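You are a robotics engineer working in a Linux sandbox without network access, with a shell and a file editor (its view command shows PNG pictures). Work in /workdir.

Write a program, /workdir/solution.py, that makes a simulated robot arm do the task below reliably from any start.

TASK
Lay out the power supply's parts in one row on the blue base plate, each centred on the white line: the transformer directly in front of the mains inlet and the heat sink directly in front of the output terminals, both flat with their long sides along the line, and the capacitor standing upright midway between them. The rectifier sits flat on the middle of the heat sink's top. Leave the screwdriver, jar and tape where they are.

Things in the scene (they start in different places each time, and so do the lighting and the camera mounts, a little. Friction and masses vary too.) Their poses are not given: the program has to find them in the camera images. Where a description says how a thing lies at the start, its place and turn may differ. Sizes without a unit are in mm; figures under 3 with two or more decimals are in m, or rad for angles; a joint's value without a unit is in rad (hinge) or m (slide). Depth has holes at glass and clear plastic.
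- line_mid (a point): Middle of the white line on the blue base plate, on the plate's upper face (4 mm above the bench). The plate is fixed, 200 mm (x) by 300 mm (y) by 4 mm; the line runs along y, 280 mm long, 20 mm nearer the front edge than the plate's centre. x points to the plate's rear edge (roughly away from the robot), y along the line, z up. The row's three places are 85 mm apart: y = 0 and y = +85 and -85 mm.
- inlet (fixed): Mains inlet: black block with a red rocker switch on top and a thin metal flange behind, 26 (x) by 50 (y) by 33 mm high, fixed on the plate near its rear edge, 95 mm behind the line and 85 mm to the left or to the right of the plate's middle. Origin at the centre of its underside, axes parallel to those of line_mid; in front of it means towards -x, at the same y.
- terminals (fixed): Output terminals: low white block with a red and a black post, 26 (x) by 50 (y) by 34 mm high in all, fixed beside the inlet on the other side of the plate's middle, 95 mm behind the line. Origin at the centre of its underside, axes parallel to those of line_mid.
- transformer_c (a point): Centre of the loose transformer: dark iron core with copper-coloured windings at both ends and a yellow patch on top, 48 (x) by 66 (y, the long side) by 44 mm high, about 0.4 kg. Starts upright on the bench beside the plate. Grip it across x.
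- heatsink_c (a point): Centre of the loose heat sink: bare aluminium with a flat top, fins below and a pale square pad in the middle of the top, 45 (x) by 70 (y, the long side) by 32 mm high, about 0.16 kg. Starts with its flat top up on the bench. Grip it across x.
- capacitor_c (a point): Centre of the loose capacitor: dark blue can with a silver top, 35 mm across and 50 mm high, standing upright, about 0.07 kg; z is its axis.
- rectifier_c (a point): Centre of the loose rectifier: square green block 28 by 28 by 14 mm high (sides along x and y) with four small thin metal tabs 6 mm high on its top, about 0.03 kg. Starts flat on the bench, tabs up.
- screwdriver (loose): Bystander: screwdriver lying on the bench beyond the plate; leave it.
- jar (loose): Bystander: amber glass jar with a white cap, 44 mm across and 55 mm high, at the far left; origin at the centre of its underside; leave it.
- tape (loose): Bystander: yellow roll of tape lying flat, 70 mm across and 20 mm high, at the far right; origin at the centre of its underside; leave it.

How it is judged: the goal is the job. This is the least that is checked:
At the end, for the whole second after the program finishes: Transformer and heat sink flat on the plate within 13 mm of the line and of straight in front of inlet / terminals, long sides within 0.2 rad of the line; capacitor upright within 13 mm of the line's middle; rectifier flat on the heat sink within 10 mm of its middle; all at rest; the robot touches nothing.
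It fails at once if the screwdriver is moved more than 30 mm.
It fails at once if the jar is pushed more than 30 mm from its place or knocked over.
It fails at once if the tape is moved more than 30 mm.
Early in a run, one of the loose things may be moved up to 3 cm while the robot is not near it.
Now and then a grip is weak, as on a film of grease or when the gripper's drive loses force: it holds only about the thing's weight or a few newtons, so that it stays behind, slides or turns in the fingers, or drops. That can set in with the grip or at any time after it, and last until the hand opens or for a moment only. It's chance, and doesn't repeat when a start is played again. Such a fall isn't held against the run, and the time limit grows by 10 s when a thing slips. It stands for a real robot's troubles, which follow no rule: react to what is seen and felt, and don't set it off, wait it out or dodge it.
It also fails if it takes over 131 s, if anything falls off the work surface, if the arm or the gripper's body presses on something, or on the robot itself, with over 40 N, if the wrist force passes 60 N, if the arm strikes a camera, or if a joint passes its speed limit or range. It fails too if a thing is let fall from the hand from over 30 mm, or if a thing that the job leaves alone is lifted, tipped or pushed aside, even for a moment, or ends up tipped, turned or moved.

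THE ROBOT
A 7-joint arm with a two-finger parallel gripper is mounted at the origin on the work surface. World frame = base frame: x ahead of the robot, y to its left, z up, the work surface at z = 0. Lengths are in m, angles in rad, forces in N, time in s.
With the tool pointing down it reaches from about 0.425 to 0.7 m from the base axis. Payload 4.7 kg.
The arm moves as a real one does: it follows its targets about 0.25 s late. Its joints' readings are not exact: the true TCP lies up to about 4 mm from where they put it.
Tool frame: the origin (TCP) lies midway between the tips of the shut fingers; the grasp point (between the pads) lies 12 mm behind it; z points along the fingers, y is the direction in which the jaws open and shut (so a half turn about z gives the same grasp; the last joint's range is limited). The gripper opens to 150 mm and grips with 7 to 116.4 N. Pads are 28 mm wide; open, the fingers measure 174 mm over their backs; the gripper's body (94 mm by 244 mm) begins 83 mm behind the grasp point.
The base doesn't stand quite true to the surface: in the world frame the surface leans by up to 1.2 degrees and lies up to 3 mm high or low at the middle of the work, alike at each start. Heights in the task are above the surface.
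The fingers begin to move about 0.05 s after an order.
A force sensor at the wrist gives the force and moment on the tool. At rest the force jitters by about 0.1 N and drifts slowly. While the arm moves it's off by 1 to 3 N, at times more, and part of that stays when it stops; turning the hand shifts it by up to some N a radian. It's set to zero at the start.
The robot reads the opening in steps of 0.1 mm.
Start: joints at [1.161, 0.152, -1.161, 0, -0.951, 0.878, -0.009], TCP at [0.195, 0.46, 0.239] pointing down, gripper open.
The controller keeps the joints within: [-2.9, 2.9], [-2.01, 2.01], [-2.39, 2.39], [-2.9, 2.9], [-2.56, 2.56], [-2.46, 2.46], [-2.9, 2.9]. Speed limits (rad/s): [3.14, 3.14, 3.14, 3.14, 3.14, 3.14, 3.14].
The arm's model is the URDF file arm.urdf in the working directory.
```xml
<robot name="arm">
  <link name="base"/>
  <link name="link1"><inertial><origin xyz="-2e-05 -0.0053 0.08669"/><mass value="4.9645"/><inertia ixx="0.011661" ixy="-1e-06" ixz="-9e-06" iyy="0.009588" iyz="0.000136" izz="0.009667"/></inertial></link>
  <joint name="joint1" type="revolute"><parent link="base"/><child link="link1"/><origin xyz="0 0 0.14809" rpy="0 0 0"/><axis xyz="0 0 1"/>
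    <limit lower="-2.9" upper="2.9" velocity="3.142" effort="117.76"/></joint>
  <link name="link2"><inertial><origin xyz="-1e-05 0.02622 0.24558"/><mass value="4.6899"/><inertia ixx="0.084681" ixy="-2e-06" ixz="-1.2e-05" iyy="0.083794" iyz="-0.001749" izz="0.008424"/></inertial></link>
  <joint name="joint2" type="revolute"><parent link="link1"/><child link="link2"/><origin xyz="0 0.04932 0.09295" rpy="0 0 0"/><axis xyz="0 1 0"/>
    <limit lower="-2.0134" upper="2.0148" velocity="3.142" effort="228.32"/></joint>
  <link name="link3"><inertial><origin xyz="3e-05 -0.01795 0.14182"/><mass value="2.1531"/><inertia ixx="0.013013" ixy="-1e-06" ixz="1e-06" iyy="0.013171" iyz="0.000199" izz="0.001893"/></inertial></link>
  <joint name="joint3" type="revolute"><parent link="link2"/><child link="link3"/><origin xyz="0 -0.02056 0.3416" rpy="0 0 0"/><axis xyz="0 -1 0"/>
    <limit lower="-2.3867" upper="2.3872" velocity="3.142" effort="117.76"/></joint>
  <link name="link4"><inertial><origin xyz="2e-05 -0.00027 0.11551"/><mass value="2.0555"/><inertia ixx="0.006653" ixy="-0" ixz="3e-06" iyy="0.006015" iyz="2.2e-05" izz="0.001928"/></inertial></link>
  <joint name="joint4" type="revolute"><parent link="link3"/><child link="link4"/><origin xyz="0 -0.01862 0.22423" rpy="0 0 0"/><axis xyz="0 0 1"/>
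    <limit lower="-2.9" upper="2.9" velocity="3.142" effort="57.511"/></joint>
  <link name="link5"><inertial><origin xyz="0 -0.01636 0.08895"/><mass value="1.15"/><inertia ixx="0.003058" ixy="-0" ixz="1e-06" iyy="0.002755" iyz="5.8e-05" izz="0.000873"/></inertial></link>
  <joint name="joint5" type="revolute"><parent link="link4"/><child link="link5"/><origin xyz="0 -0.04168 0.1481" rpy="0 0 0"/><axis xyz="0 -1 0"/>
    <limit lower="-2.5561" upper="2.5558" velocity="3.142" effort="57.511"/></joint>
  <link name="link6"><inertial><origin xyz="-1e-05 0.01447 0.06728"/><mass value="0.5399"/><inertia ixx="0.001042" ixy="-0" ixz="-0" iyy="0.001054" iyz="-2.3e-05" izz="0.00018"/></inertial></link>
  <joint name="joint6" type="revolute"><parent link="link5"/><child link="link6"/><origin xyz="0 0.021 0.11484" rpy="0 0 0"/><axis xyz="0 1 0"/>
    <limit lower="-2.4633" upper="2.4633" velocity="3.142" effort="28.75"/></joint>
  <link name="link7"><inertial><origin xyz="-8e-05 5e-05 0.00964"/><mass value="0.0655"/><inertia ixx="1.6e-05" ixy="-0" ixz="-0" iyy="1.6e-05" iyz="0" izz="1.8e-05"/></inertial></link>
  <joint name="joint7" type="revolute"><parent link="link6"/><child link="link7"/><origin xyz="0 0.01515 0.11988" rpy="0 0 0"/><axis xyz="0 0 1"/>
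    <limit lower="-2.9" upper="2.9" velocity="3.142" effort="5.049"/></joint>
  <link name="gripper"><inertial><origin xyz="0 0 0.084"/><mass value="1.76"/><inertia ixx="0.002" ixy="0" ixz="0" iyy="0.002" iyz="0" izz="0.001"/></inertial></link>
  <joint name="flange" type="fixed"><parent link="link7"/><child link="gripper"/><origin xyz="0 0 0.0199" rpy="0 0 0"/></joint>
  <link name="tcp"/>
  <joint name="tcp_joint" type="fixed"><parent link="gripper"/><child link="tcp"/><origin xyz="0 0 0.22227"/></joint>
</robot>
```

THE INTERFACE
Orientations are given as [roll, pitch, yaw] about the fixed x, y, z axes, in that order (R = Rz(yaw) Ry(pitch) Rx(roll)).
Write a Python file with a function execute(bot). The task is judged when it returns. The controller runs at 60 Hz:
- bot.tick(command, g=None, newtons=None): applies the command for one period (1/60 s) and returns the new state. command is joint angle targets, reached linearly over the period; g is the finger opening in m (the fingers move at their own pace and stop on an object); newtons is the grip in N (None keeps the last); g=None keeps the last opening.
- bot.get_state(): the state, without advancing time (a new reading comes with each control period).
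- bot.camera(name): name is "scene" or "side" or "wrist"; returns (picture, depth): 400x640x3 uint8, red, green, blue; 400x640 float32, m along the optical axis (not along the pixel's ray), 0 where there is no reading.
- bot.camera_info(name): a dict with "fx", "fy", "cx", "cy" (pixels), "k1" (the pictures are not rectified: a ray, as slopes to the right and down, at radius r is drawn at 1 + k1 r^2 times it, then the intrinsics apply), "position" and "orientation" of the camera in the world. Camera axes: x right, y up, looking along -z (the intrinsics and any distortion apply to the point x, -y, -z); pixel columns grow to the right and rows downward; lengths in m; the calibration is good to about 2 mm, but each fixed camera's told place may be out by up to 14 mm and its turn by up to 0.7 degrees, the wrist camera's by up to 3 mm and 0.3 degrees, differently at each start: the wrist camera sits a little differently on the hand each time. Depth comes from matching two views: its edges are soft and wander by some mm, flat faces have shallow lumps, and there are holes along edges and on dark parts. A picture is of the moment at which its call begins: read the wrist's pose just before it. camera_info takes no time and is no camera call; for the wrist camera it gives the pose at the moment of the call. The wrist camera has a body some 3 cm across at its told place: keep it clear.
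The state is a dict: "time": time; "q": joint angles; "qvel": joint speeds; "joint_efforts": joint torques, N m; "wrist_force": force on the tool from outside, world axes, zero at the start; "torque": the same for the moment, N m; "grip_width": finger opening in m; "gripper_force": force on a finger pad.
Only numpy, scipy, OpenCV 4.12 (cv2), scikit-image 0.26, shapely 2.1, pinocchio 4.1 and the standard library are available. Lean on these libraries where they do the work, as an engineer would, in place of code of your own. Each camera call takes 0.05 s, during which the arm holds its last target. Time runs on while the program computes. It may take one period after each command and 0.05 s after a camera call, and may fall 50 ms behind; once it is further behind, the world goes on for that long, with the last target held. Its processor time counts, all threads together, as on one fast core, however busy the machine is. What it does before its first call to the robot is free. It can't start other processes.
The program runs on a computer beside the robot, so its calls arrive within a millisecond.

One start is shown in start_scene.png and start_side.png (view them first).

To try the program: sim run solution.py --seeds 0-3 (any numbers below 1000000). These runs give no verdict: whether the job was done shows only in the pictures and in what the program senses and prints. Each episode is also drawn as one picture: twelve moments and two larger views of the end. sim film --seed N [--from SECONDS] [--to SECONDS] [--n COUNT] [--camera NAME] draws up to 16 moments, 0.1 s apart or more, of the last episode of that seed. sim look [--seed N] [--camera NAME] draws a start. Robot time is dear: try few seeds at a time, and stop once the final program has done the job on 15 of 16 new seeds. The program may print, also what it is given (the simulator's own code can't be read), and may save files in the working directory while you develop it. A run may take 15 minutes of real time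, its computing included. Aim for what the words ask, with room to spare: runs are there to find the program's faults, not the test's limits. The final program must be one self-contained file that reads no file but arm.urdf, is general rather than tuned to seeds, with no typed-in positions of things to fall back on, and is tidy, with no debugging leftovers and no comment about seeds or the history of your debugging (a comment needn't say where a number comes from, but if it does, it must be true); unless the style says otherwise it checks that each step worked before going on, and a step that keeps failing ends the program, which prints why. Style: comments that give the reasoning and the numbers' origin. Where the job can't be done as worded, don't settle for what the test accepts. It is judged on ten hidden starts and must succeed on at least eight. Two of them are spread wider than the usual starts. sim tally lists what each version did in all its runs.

```bash
cd /workdir; ls -la; cat arm.urdf | head -80; sim --help; nproc
```

View /workdir/start_scene.png

View /workdir/start_side.png

```text
total 656
drwxr-xr-x  3 agent agent   4096 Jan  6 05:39 .
drwxr-xr-x 23 root  root    4096 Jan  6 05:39 ..
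-rw-r--r--  1 agent agent   3478 Jan  1  1970 arm.urdf
drwxr-xr-x  2 agent agent   4096 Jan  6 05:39 pics
-rw-r--r--  1 agent agent 337407 Jan  1  1970 start_scene.png
-rw-r--r--  1 agent agent 314774 Jan  1  1970 start_side.png
<robot name="arm">
  <link name="base"/>
  <link name="link1"><inertial><origin xyz="-2e-05 -0.0053 0.08669"/><mass value="4.9645"/><inertia ixx="0.011661" ixy="-1e-06" ixz="-9e-06" iyy="0.009588" iyz="0.000136" izz="0.009667"/></inertial></link>
  <joint name="joint1" type="revolute"><parent link="base"/><child link="link1"/><origin xyz="0 0 0.14809" rpy="0 0 0"/><axis xyz="0 0 1"/>
    <limit lower="-2.9" upper="2.9" velocity="3.142" effort="117.76"/></joint>
  <link name="link2"><inertial><origin xyz="-1e-05 0.02622 0.24558"/><mass value="4.6899"/><inertia ixx="0.084681" ixy="-2e-06" ixz="-1.2e-05" iyy="0.083794" iyz="-0.001749" izz="0.008424"/></inertial></link>
  <joint name="joint2" type="revolute"><parent link="link1"/><child link="link2"/><origin xyz="0 0.04932 0.09295" rpy="0 0 0"/><axis xyz="0 1 0"/>
    <limit lower="-2.0134" upper="2.0148" velocity="3.142" effort="228.32"/></joint>
  <link name="link3"><inertial><origin xyz="3e-05 -0.01795 0.14182"/><mass value="2.1531"/><inertia ixx="0.013013" ixy="-1e-06" ixz="1e-06" iyy="0.013171" iyz="0.000199" izz="0.001893"/></inertial></link>
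  <joint name="joint3" type="revolute"><parent link="link2"/><child link="link3"/><origin xyz="0 -0.02056 0.3416" rpy="0 0 0"/><axis xyz="0 -1 0"/>
    <limit lower="-2.3867" upper="2.3872" velocity="3.142" effort="117.76"/></joint>
  <link name="link4"><inertial><origin xyz="2e-05 -0.00027 0.11551"/><mass value="2.0555"/><inertia ixx="0.006653" ixy="-0" ixz="3e-06" iyy="0.006015" iyz="2.2e-05" izz="0.001928"/></inertial></link>
  <joint name="joint4" type="revolute"><parent link="link3"/><child link="link4"/><origin xyz="0 -0.01862 0.22423" rpy="0 0 0"/><axis xyz="0 0 1"/>
    <limit lower="-2.9" upper="2.9" velocity="3.142" effort="57.511"/></joint>
  <link name="link5"><inertial><origin xyz="0 -0.01636 0.08895"/><mass value="1.15"/><inertia ixx="0.003058" ixy="-0" ixz="1e-06" iyy="0.002755" iyz="5.8e-05" izz="0.000873"/></inertial></link>
  <joint name="joint5" type="revolute"><parent link="link4"/><child link="link5"/><origin xyz="0 -0.04168 0.1481" rpy="0 0 0"/><axis xyz="0 -1 0"/>
    <limit lower="-2.5561" upper="2.5558" velocity="3.142" effort="57.511"/></joint>
  <link name="link6"><inertial><origin xyz="-1e-05 0.01447 0.06728"/><mass value="0.5399"/><inertia ixx="0.001042" ixy="-0" ixz="-0" iyy="0.001054" iyz="-2.3e-05" izz="0.00018"/></inertial></link>
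  <joint name="joint6" type="revolute"><parent link="link5"/><child link="link6"/><origin xyz="0 0.021 0.11484" rpy="0 0 0"/><axis xyz="0 1 0"/>
    <limit lower="-2.4633" upper="2.4633" velocity="3.142" effort="28.75"/></joint>
  <link name="link7"><inertial><origin xyz="-8e-05 5e-05 0.00964"/><mass value="0.0655"/><inertia ixx="1.6e-05" ixy="-0" ixz="-0" iyy="1.6e-05" iyz="0" izz="1.8e-05"/></inertial></link>
  <joint name="joint7" type="revolute"><parent link="link6"/><child link="link7"/><origin xyz="0 0.01515 0.11988" rpy="0 0 0"/><axis xyz="0 0 1"/>
    <limit lower="-2.9" upper="2.9" velocity="3.142" effort="5.049"/></joint>
  <link name="gripper"><inertial><origin xyz="0 0 0.084"/><mass value="1.76"/><inertia ixx="0.002" ixy="0" ixz="0" iyy="0.002" iyz="0" izz="0.001"/></inertial></link>
  <joint name="flange" type="fixed"><parent link="link7"/><child link="gripper"/><origin xyz="0 0 0.0199" rpy="0 0 0"/></joint>
  <link name="tcp"/>
  <joint name="tcp_joint" type="fixed"><parent link="gripper"/><child link="tcp"/><origin xyz="0 0 0.22227"/></joint>
</robot>usage: sim [-h] {run,look,film,tally} ...

positional arguments:
  {run,look,film,tally}

options:
  -h, --help            show this help message and exit
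4
```

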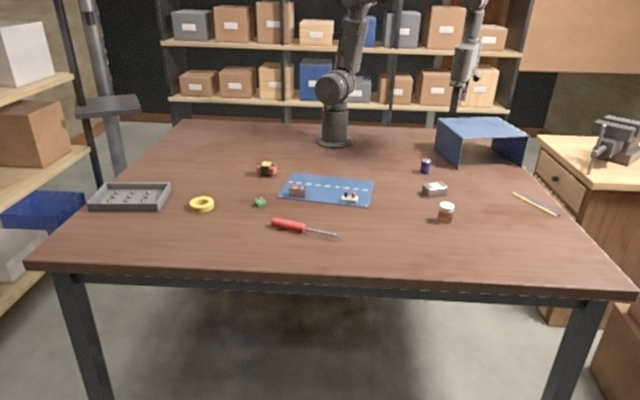

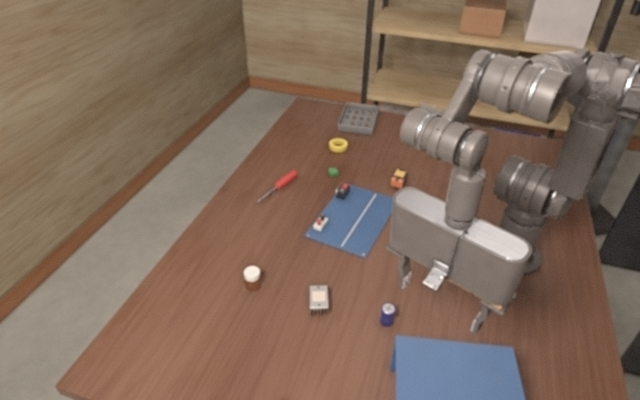

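```bash
cd /workdir; sim run --help; sim look --help; sim film --help; for s in 1 2 3 4 5 6; do sim look --seed $s --camera side; done; sim look --seed 1 --camera wrist; ls pics
```

```text
usage: sim run [-h] [--seeds SEEDS] [--film] program

positional arguments:
  program

options:
  -h, --help     show this help message and exit
  --seeds SEEDS
  --film
usage: sim look [-h] [--seed SEED] [--camera CAMERA]

options:
  -h, --help       show this help message and exit
  --seed SEED
  --camera CAMERA
usage: sim film [-h] [--seed SEED] [--from START] [--to STOP] [--n N]
                [--camera CAMERA]

options:
  -h, --help       show this help message and exit
  --seed SEED
  --from START
  --to STOP
  --n N
  --camera CAMERA
picture: /workdir/pics/look_1.png
picture: /workdir/pics/look_2.png
picture: /workdir/pics/look_3.png
picture: /workdir/pics/look_4.png
picture: /workdir/pics/look_5.png
picture: /workdir/pics/look_6.png
picture: /workdir/pics/look_7.png
look_1.png
look_2.png
look_3.png
look_4.png
look_5.png
look_6.png
look_7.png
```

```bash
cd /workdir; python -c "
import cv2,numpy as np
I=[cv2.imread(f'pics/look_{i}.png') for i in range(1,7)]
print(I[0].shape)
cv2.imwrite('m.png',np.vstack([np.hstack(I[i:i+2]) for i in (0,2,4)]))"
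```

View /workdir/m.png

View /workdir/pics/look_7.png

```text
(400, 640, 3)
```

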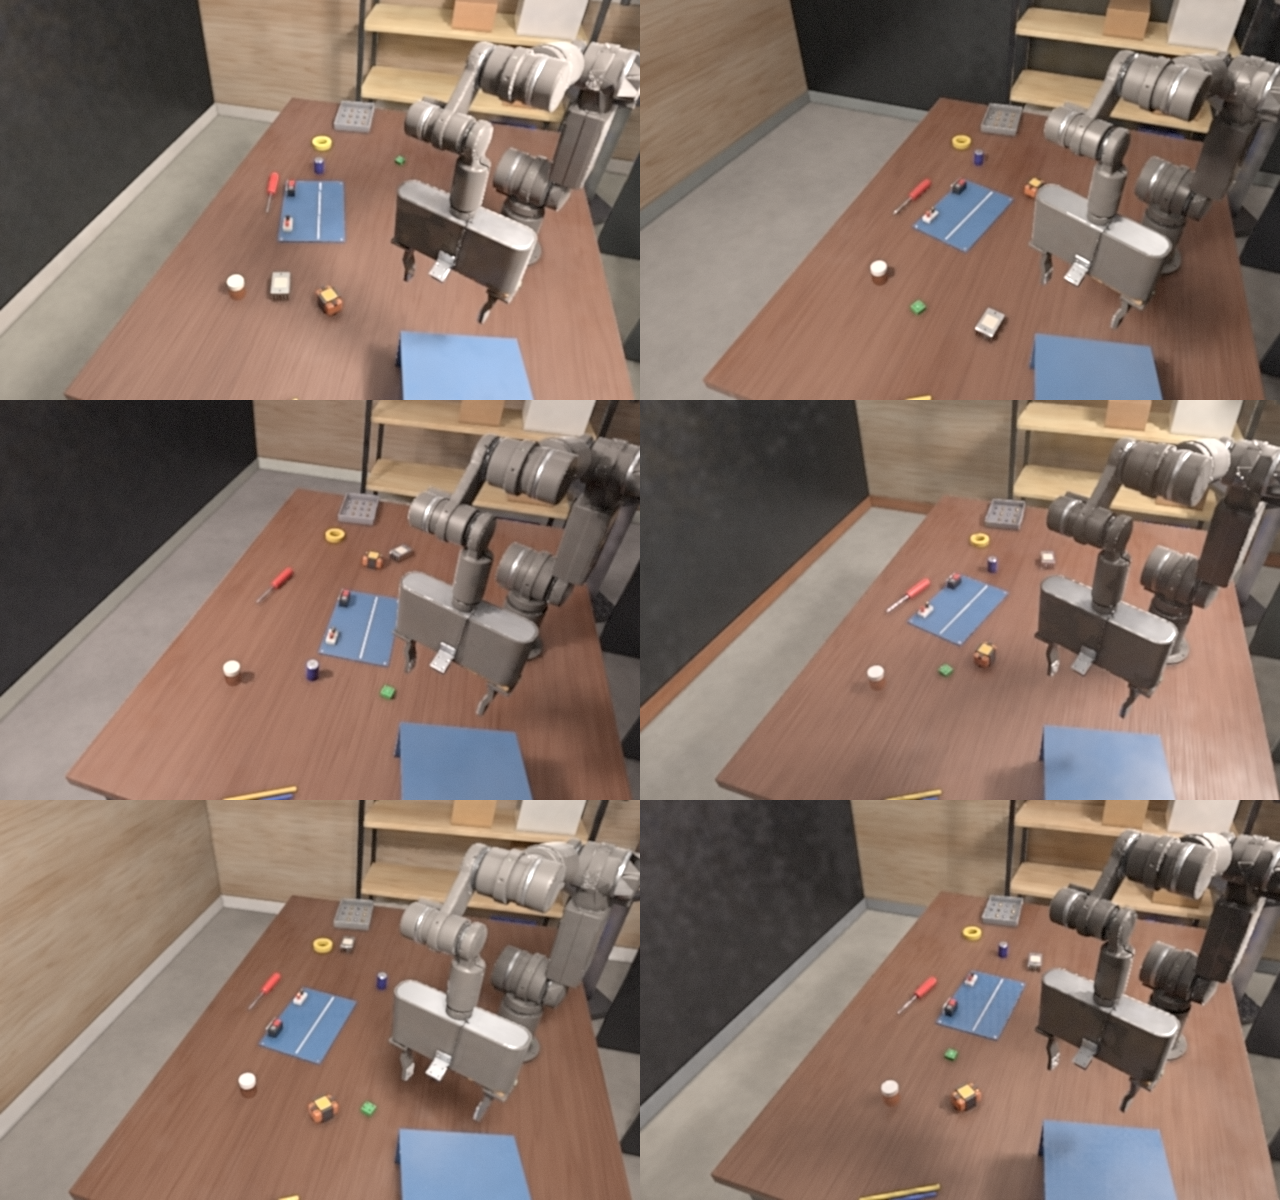

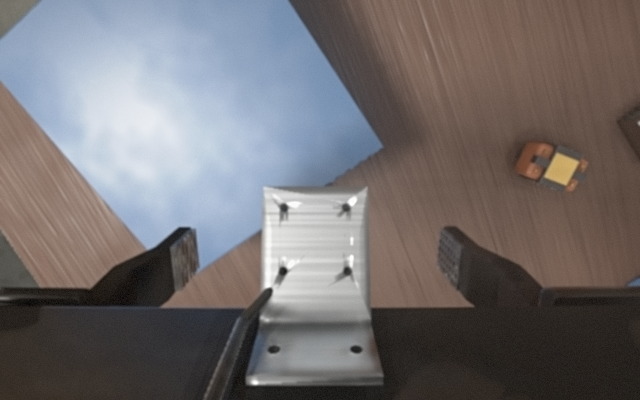

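```bash
cd /workdir; mkdir -p dev; cat > dev/p0.py <<'E'
import numpy as np, pickle, pinocchio as pin
from scipy.spatial.transform import Rotation as Ro
def execute(bot):
    np.set_printoptions(precision=4,suppress=True)
    m=pin.buildModelFromUrdf('arm.urdf');d=m.createData()
    s=bot.get_state();print(s)
    pin.framesForwardKinematics(m,d,np.array(s['q']));T=d.oMf[m.getFrameId('tcp')];print(T)
    o={}
    for n in('scene','side','wrist'):
        i=bot.camera_info(n);print(n,i);o[n]=(i,*bot.camera(n))
    R=Ro.from_euler('xyz',i['orientation']).as_matrix()
    print(T.rotation.T@R,T.rotation.T@(np.array(i['position'])-T.translation))
    pickle.dump(o,open('dev/p0.pk','wb'))
E
sim run dev/p0.py --seeds 1; ls dev
```

```text
seed 1: ran (1.45 s)
  peaks (forces smoothed over 0.04 s; joint_speed as a share of its limit): {'wrist_N': 4.13, 'joint_speed': 0.01}
  printed:
    {'time': 0.0, 'q': array([ 1.1564,  0.159 , -1.1716,  0.0045, -0.9563,  0.8742, -0.0093]), 'qvel': array([-0.0055, -0.0213,  0.0217,  0.0017, -0.0005,  0.0085,  0.0012]), 'joint_efforts': array([  0.1137, -28.1282,  22.8587,  -0.8514,   2.8184,   0.168 ,
             0.0148]), 'wrist_force': array([0., 0., 0.]), 'torque': array([ 0.0024, -0.0055,  0.0016]), 'gripper_force': 0.0, 'grip_width': 0.149981}
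      R =
     -0.392945  -0.919486 -0.0118462
     -0.919354   0.393097 -0.0161957
     0.0195484  0.0045268  -0.999799
      p = 0.193384 0.456002   0.2295
    
    scene {'fx': 439.3779923166372, 'fy': 439.3779923166372, 'cx': 322.24930879261836, 'cy': 194.02482951098617, 'k1': 0.02621095879531969, 'position': array([1.8196, 0.042 , 0.6492]), 'orientation': array([1.0916, 0.0259, 1.628 ])}
    side {'fx': 463.38424288451336, 'fy': 463.38424288451336, 'cx': 323.5726694451424, 'cy': 190.63953023473684, 'k1': -0.018686973343750714, 'position': array([0.2497, 1.0956, 0.942 ]), 'orientation': array([ 0.9242, -0.0035, -2.8566])}
    wrist {'fx': 345.0851310651379, 'fy': 345.0851310651379, 'cx': 318.8504842096148, 'cy': 200.32398112926185, 'k1': -0.02621460303034267, 'position': array([0.2259, 0.5354, 0.4298]), 'orientation': array([-0.275 ,  0.0049, -0.4042])}
    [[ 0.0002 -0.9676 -0.2527]
     [-1.     -0.0001 -0.0005]
     [ 0.0004  0.2527 -0.9676]] [-0.0819  0.0022 -0.202 ]
1 run
p0.pk
p0.py
```

```bash
cd /workdir; cat > dev/p1.py <<'E'
import numpy as np, pickle, pinocchio as pin, os
from scipy.spatial.transform import Rotation as Ro
m=pin.buildModelFromUrdf('arm.urdf');d=m.createData();F=m.getFrameId('tcp')
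Q0=np.array([1.161, 0.152, -1.161, 0, -0.951, 0.878, -0.009])
def fk(q):
    pin.framesForwardKinematics(m,d,np.array(q));return d.oMf[F].copy()
def ik(T,q):
    q=q.copy()
    for i in range(200):
        C=fk(q);e=np.r_[T.translation-C.translation,pin.log3(T.rotation@C.rotation.T)]
        J=pin.computeFrameJacobian(m,d,q,F,pin.LOCAL_WORLD_ALIGNED);J[:,3]=0
        P=np.linalg.pinv(J);n=(Q0-q)*[0,1,1,0,1,1,0]
        dq=P@e+0.5*(n-P@J@n);q+=dq*min(1,0.3/np.abs(dq).max())
        if np.abs(dq).max()<1e-6:break
    return q
def pose(r,a,z,tilt=0,turn=0):
    R=Ro.from_euler('ZYZ',[a,np.pi-tilt,turn]).as_matrix()
    return pin.SE3(R,np.array([r*np.cos(a),r*np.sin(a),z]))
def execute(bot):
    np.set_printoptions(precision=4,suppress=True)
    q=np.array(bot.get_state()['q']);log=[];shots=[]
    def go(T,t):
        nonlocal q
        q1=ik(T,q);n=int(t*60)
        for i in range(n+45):
            s=min(1,(i+1)/n);s=s**3*(10-15*s+6*s*s);c=q+(q1-q)*s
            log.append((c,bot.tick(c)))
        q=q1;print(q,log[-1][1]['q']-q,fk(log[-1][1]['q']).translation-T.translation,log[-1][1]['wrist_force'])
    def shot(n='wrist'):
        s=bot.get_state();i=bot.camera_info(n);shots.append((n,s,i,*bot.camera(n)))
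    shot('scene');shot('side')
    for a in(0.7,0.25,-0.25,-0.7):
        go(pose(0.5,a,0.36,0.2),1.2);shot()
    shot('scene');shot('side')
    for a in(-0.6,0,0.6):
        go(pose(0.48,a,0.14),1.3);shot()
    go(pose(0.55,0.1,0.17,0,np.pi/2),1.6);shot()
    go(pose(0.55,-0.1,0.17,0,-np.pi/2),2.6);shot()
    k=len([f for f in os.listdir('dev') if f.startswith('d1_')])
    pickle.dump((log,shots),open('dev/d1_%d.pk'%int(shots[0][2]['fx']*1000),'wb'))
E
sim run dev/p1.py --seeds 3-5; ls dev
```

```text
seed 3: stopped at 0.88 s: joint 3 passed its speed limit (0.88 s)
  peaks (forces smoothed over 0.04 s; joint_speed as a share of its limit): {'wrist_N': 7.63, 'joint_speed': 1.1}
seed 4: stopped at 0.88 s: joint 3 passed its speed limit (0.88 s)
  peaks (forces smoothed over 0.04 s; joint_speed as a share of its limit): {'wrist_N': 7.63, 'joint_speed': 1.1}
seed 5: stopped at 0.88 s: joint 3 passed its speed limit (0.88 s)
  peaks (forces smoothed over 0.04 s; joint_speed as a share of its limit): {'wrist_N': 7.63, 'joint_speed': 1.1}
seed 3 drawn, picture: /workdir/pics/film_4_3.png
seed 4 drawn, picture: /workdir/pics/film_4_4.png
seed 5 drawn, picture: /workdir/pics/film_4_5.png
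3 run
p0.pk
p0.py
p1.py
```

```bash
cd /workdir; cat > dev/k.py <<'E'
import sys;sys.path.insert(0,'dev')
from p1 import *
np.set_printoptions(precision=3,suppress=True)
for z,t in((0.01,0),(0.14,0),(0.24,0),(0.36,0.2),(0.02,0.78),(0.02,-0.78)):
  for r in(0.3,0.35,0.425,0.5,0.6,0.7,0.75,0.8):
    T=pose(r,0,z,t);q=ik(T,Q0);print(z,t,r,q,np.linalg.norm(fk(q).translation-T.translation).round(4))
E
python dev/k.py
```

```text
0.01 0 0.3 [-0.015 -0.314 -2.122  0.    -0.944  0.389 -0.015] 0.0
0.01 0 0.35 [-0.013 -0.159 -2.004  0.    -0.888  0.408 -0.013] 0.0
0.01 0 0.425 [-0.011  0.054 -1.808  0.    -0.83   0.45  -0.011] 0.0
0.01 0 0.5 [-0.009  0.252 -1.59   0.    -0.789  0.511 -0.009] 0.0
0.01 0 0.6 [-0.008  0.511 -1.26  -0.    -0.737  0.633 -0.008] 0.0
0.01 0 0.7 [-0.007  0.795 -0.86  -0.    -0.652  0.835 -0.007] 0.0
0.01 0 0.75 [-0.006  0.965 -0.61   0.    -0.564  1.002 -0.006] 0.0
0.01 0 0.8 [-0.006  1.2   -0.273 -0.    -0.355  1.314 -0.006] 0.0
0.14 0 0.3 [-0.015 -0.404 -1.861 -0.    -1.091  0.593 -0.015] 0.0
0.14 0 0.35 [-0.013 -0.257 -1.761 -0.    -1.032  0.606 -0.013] 0.0
0.14 0 0.425 [-0.011 -0.047 -1.586  0.    -0.96   0.643 -0.011] 0.0
0.14 0 0.5 [-0.009  0.158 -1.383  0.    -0.899  0.702 -0.009] 0.0
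0.14 0 0.6 [-0.008  0.434 -1.061 -0.    -0.813  0.834 -0.008] 0.0
0.14 0 0.7 [-0.007  0.747 -0.651 -0.    -0.664  1.08  -0.007] 0.0
0.14 0 0.75 [-0.006  0.948 -0.377  0.    -0.496  1.32  -0.006] 0.0
0.14 0 0.8 [-0.006  1.269  0.08  -0.    -0.245  1.707 -0.006] 0.0154
0.24 0 0.3 [-0.015 -0.386 -1.607  0.    -1.162  0.759 -0.015] 0.0
0.24 0 0.35 [-0.013 -0.252 -1.516  0.    -1.105  0.773 -0.013] 0.0
0.24 0 0.425 [-0.011 -0.051 -1.353  0.    -1.027  0.812 -0.011] 0.0
0.24 0 0.5 [-0.009  0.152 -1.157 -0.    -0.952  0.881 -0.009] 0.0
0.24 0 0.6 [-0.008  0.438 -0.834  0.    -0.827  1.043 -0.008] 0.0
0.24 0 0.7 [-0.007  0.788 -0.396 -0.    -0.565  1.393 -0.007] 0.0
0.24 0 0.75 [-0.006  1.122  0.074  0.    -0.322  1.772 -0.006] 0.0081
0.24 0 0.8 [-0.006  1.032 -0.186  0.    -0.045  1.878 -0.006] 0.0529
0.36 0.2 0.3 [-0.011 -0.497 -1.398 -0.    -1.197  0.844 -0.01 ] 0.0014
0.36 0.2 0.35 [-0.01  -0.378 -1.337  0.    -1.138  0.845 -0.01 ] 0.0011
0.36 0.2 0.425 [-0.009 -0.192 -1.215 -0.    -1.052  0.867 -0.009] 0.0008
0.36 0.2 0.5 [-0.008  0.001 -1.057  0.    -0.967  0.917 -0.008] 0.0006
0.36 0.2 0.6 [-0.007  0.279 -0.782 -0.    -0.831  1.05  -0.007] 0.0005
0.36 0.2 0.7 [-0.006  0.616 -0.396  0.    -0.578  1.351 -0.006] 0.0003
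0.36 0.2 0.75 [-0.006  0.875 -0.052 -0.    -0.407  1.608 -0.006] 0.0078
0.36 0.2 0.8 [-0.005  0.906 -0.118 -0.    -0.132  1.786 -0.005] 0.0429
0.02 0.78 0.3 [-0.002 -1.473 -2.734 -0.    -1.61  -0.509 -0.002] 0.0039
0.02 0.78 0.35 [-0.003 -1.206 -2.72  -0.    -1.246 -0.399 -0.002] 0.0037
0.02 0.78 0.425 [-0.003 -0.811 -2.656  0.    -0.752 -0.235 -0.002] 0.0034
0.02 0.78 0.5 [-0.003 -0.436 -2.5   -0.    -0.509 -0.212 -0.002] 0.0031
0.02 0.78 0.6 [-0.003 -0.077 -2.241 -0.    -0.399 -0.201 -0.002] 0.0027
0.02 0.78 0.7 [-0.003  0.199 -1.957 -0.    -0.357 -0.152 -0.002] 0.0023
0.02 0.78 0.75 [-0.003  0.324 -1.806 -0.    -0.346 -0.114 -0.002] 0.0022
0.02 0.78 0.8 [-0.003  0.445 -1.645 -0.    -0.338 -0.067 -0.002] 0.002
0.02 -0.78 0.3 [-0.002  0.579 -1.368  0.    -1.008  0.967 -0.002] 0.0039
0.02 -0.78 0.35 [-0.003  0.696 -1.19  -0.    -0.977  1.058 -0.002] 0.0037
0.02 -0.78 0.425 [-0.003  0.884 -0.896  0.    -0.898  1.243 -0.002] 0.0034
0.02 -0.78 0.5 [-0.003  1.105 -0.555  0.    -0.728  1.533 -0.002] 0.0031
0.02 -0.78 0.6 [-0.003  1.399 -0.202  0.    -0.082  2.239 -0.002] 0.0319
0.02 -0.78 0.7 [-0.003  1.475 -0.084  0.    -0.05   2.313 -0.002] 0.1276
0.02 -0.78 0.75 [-0.003  1.48  -0.081 -0.    -0.034  2.326 -0.002] 0.1774
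0.02 -0.78 0.8 [-0.003  1.468 -0.108 -0.    -0.024  2.321 -0.002] 0.2278
```

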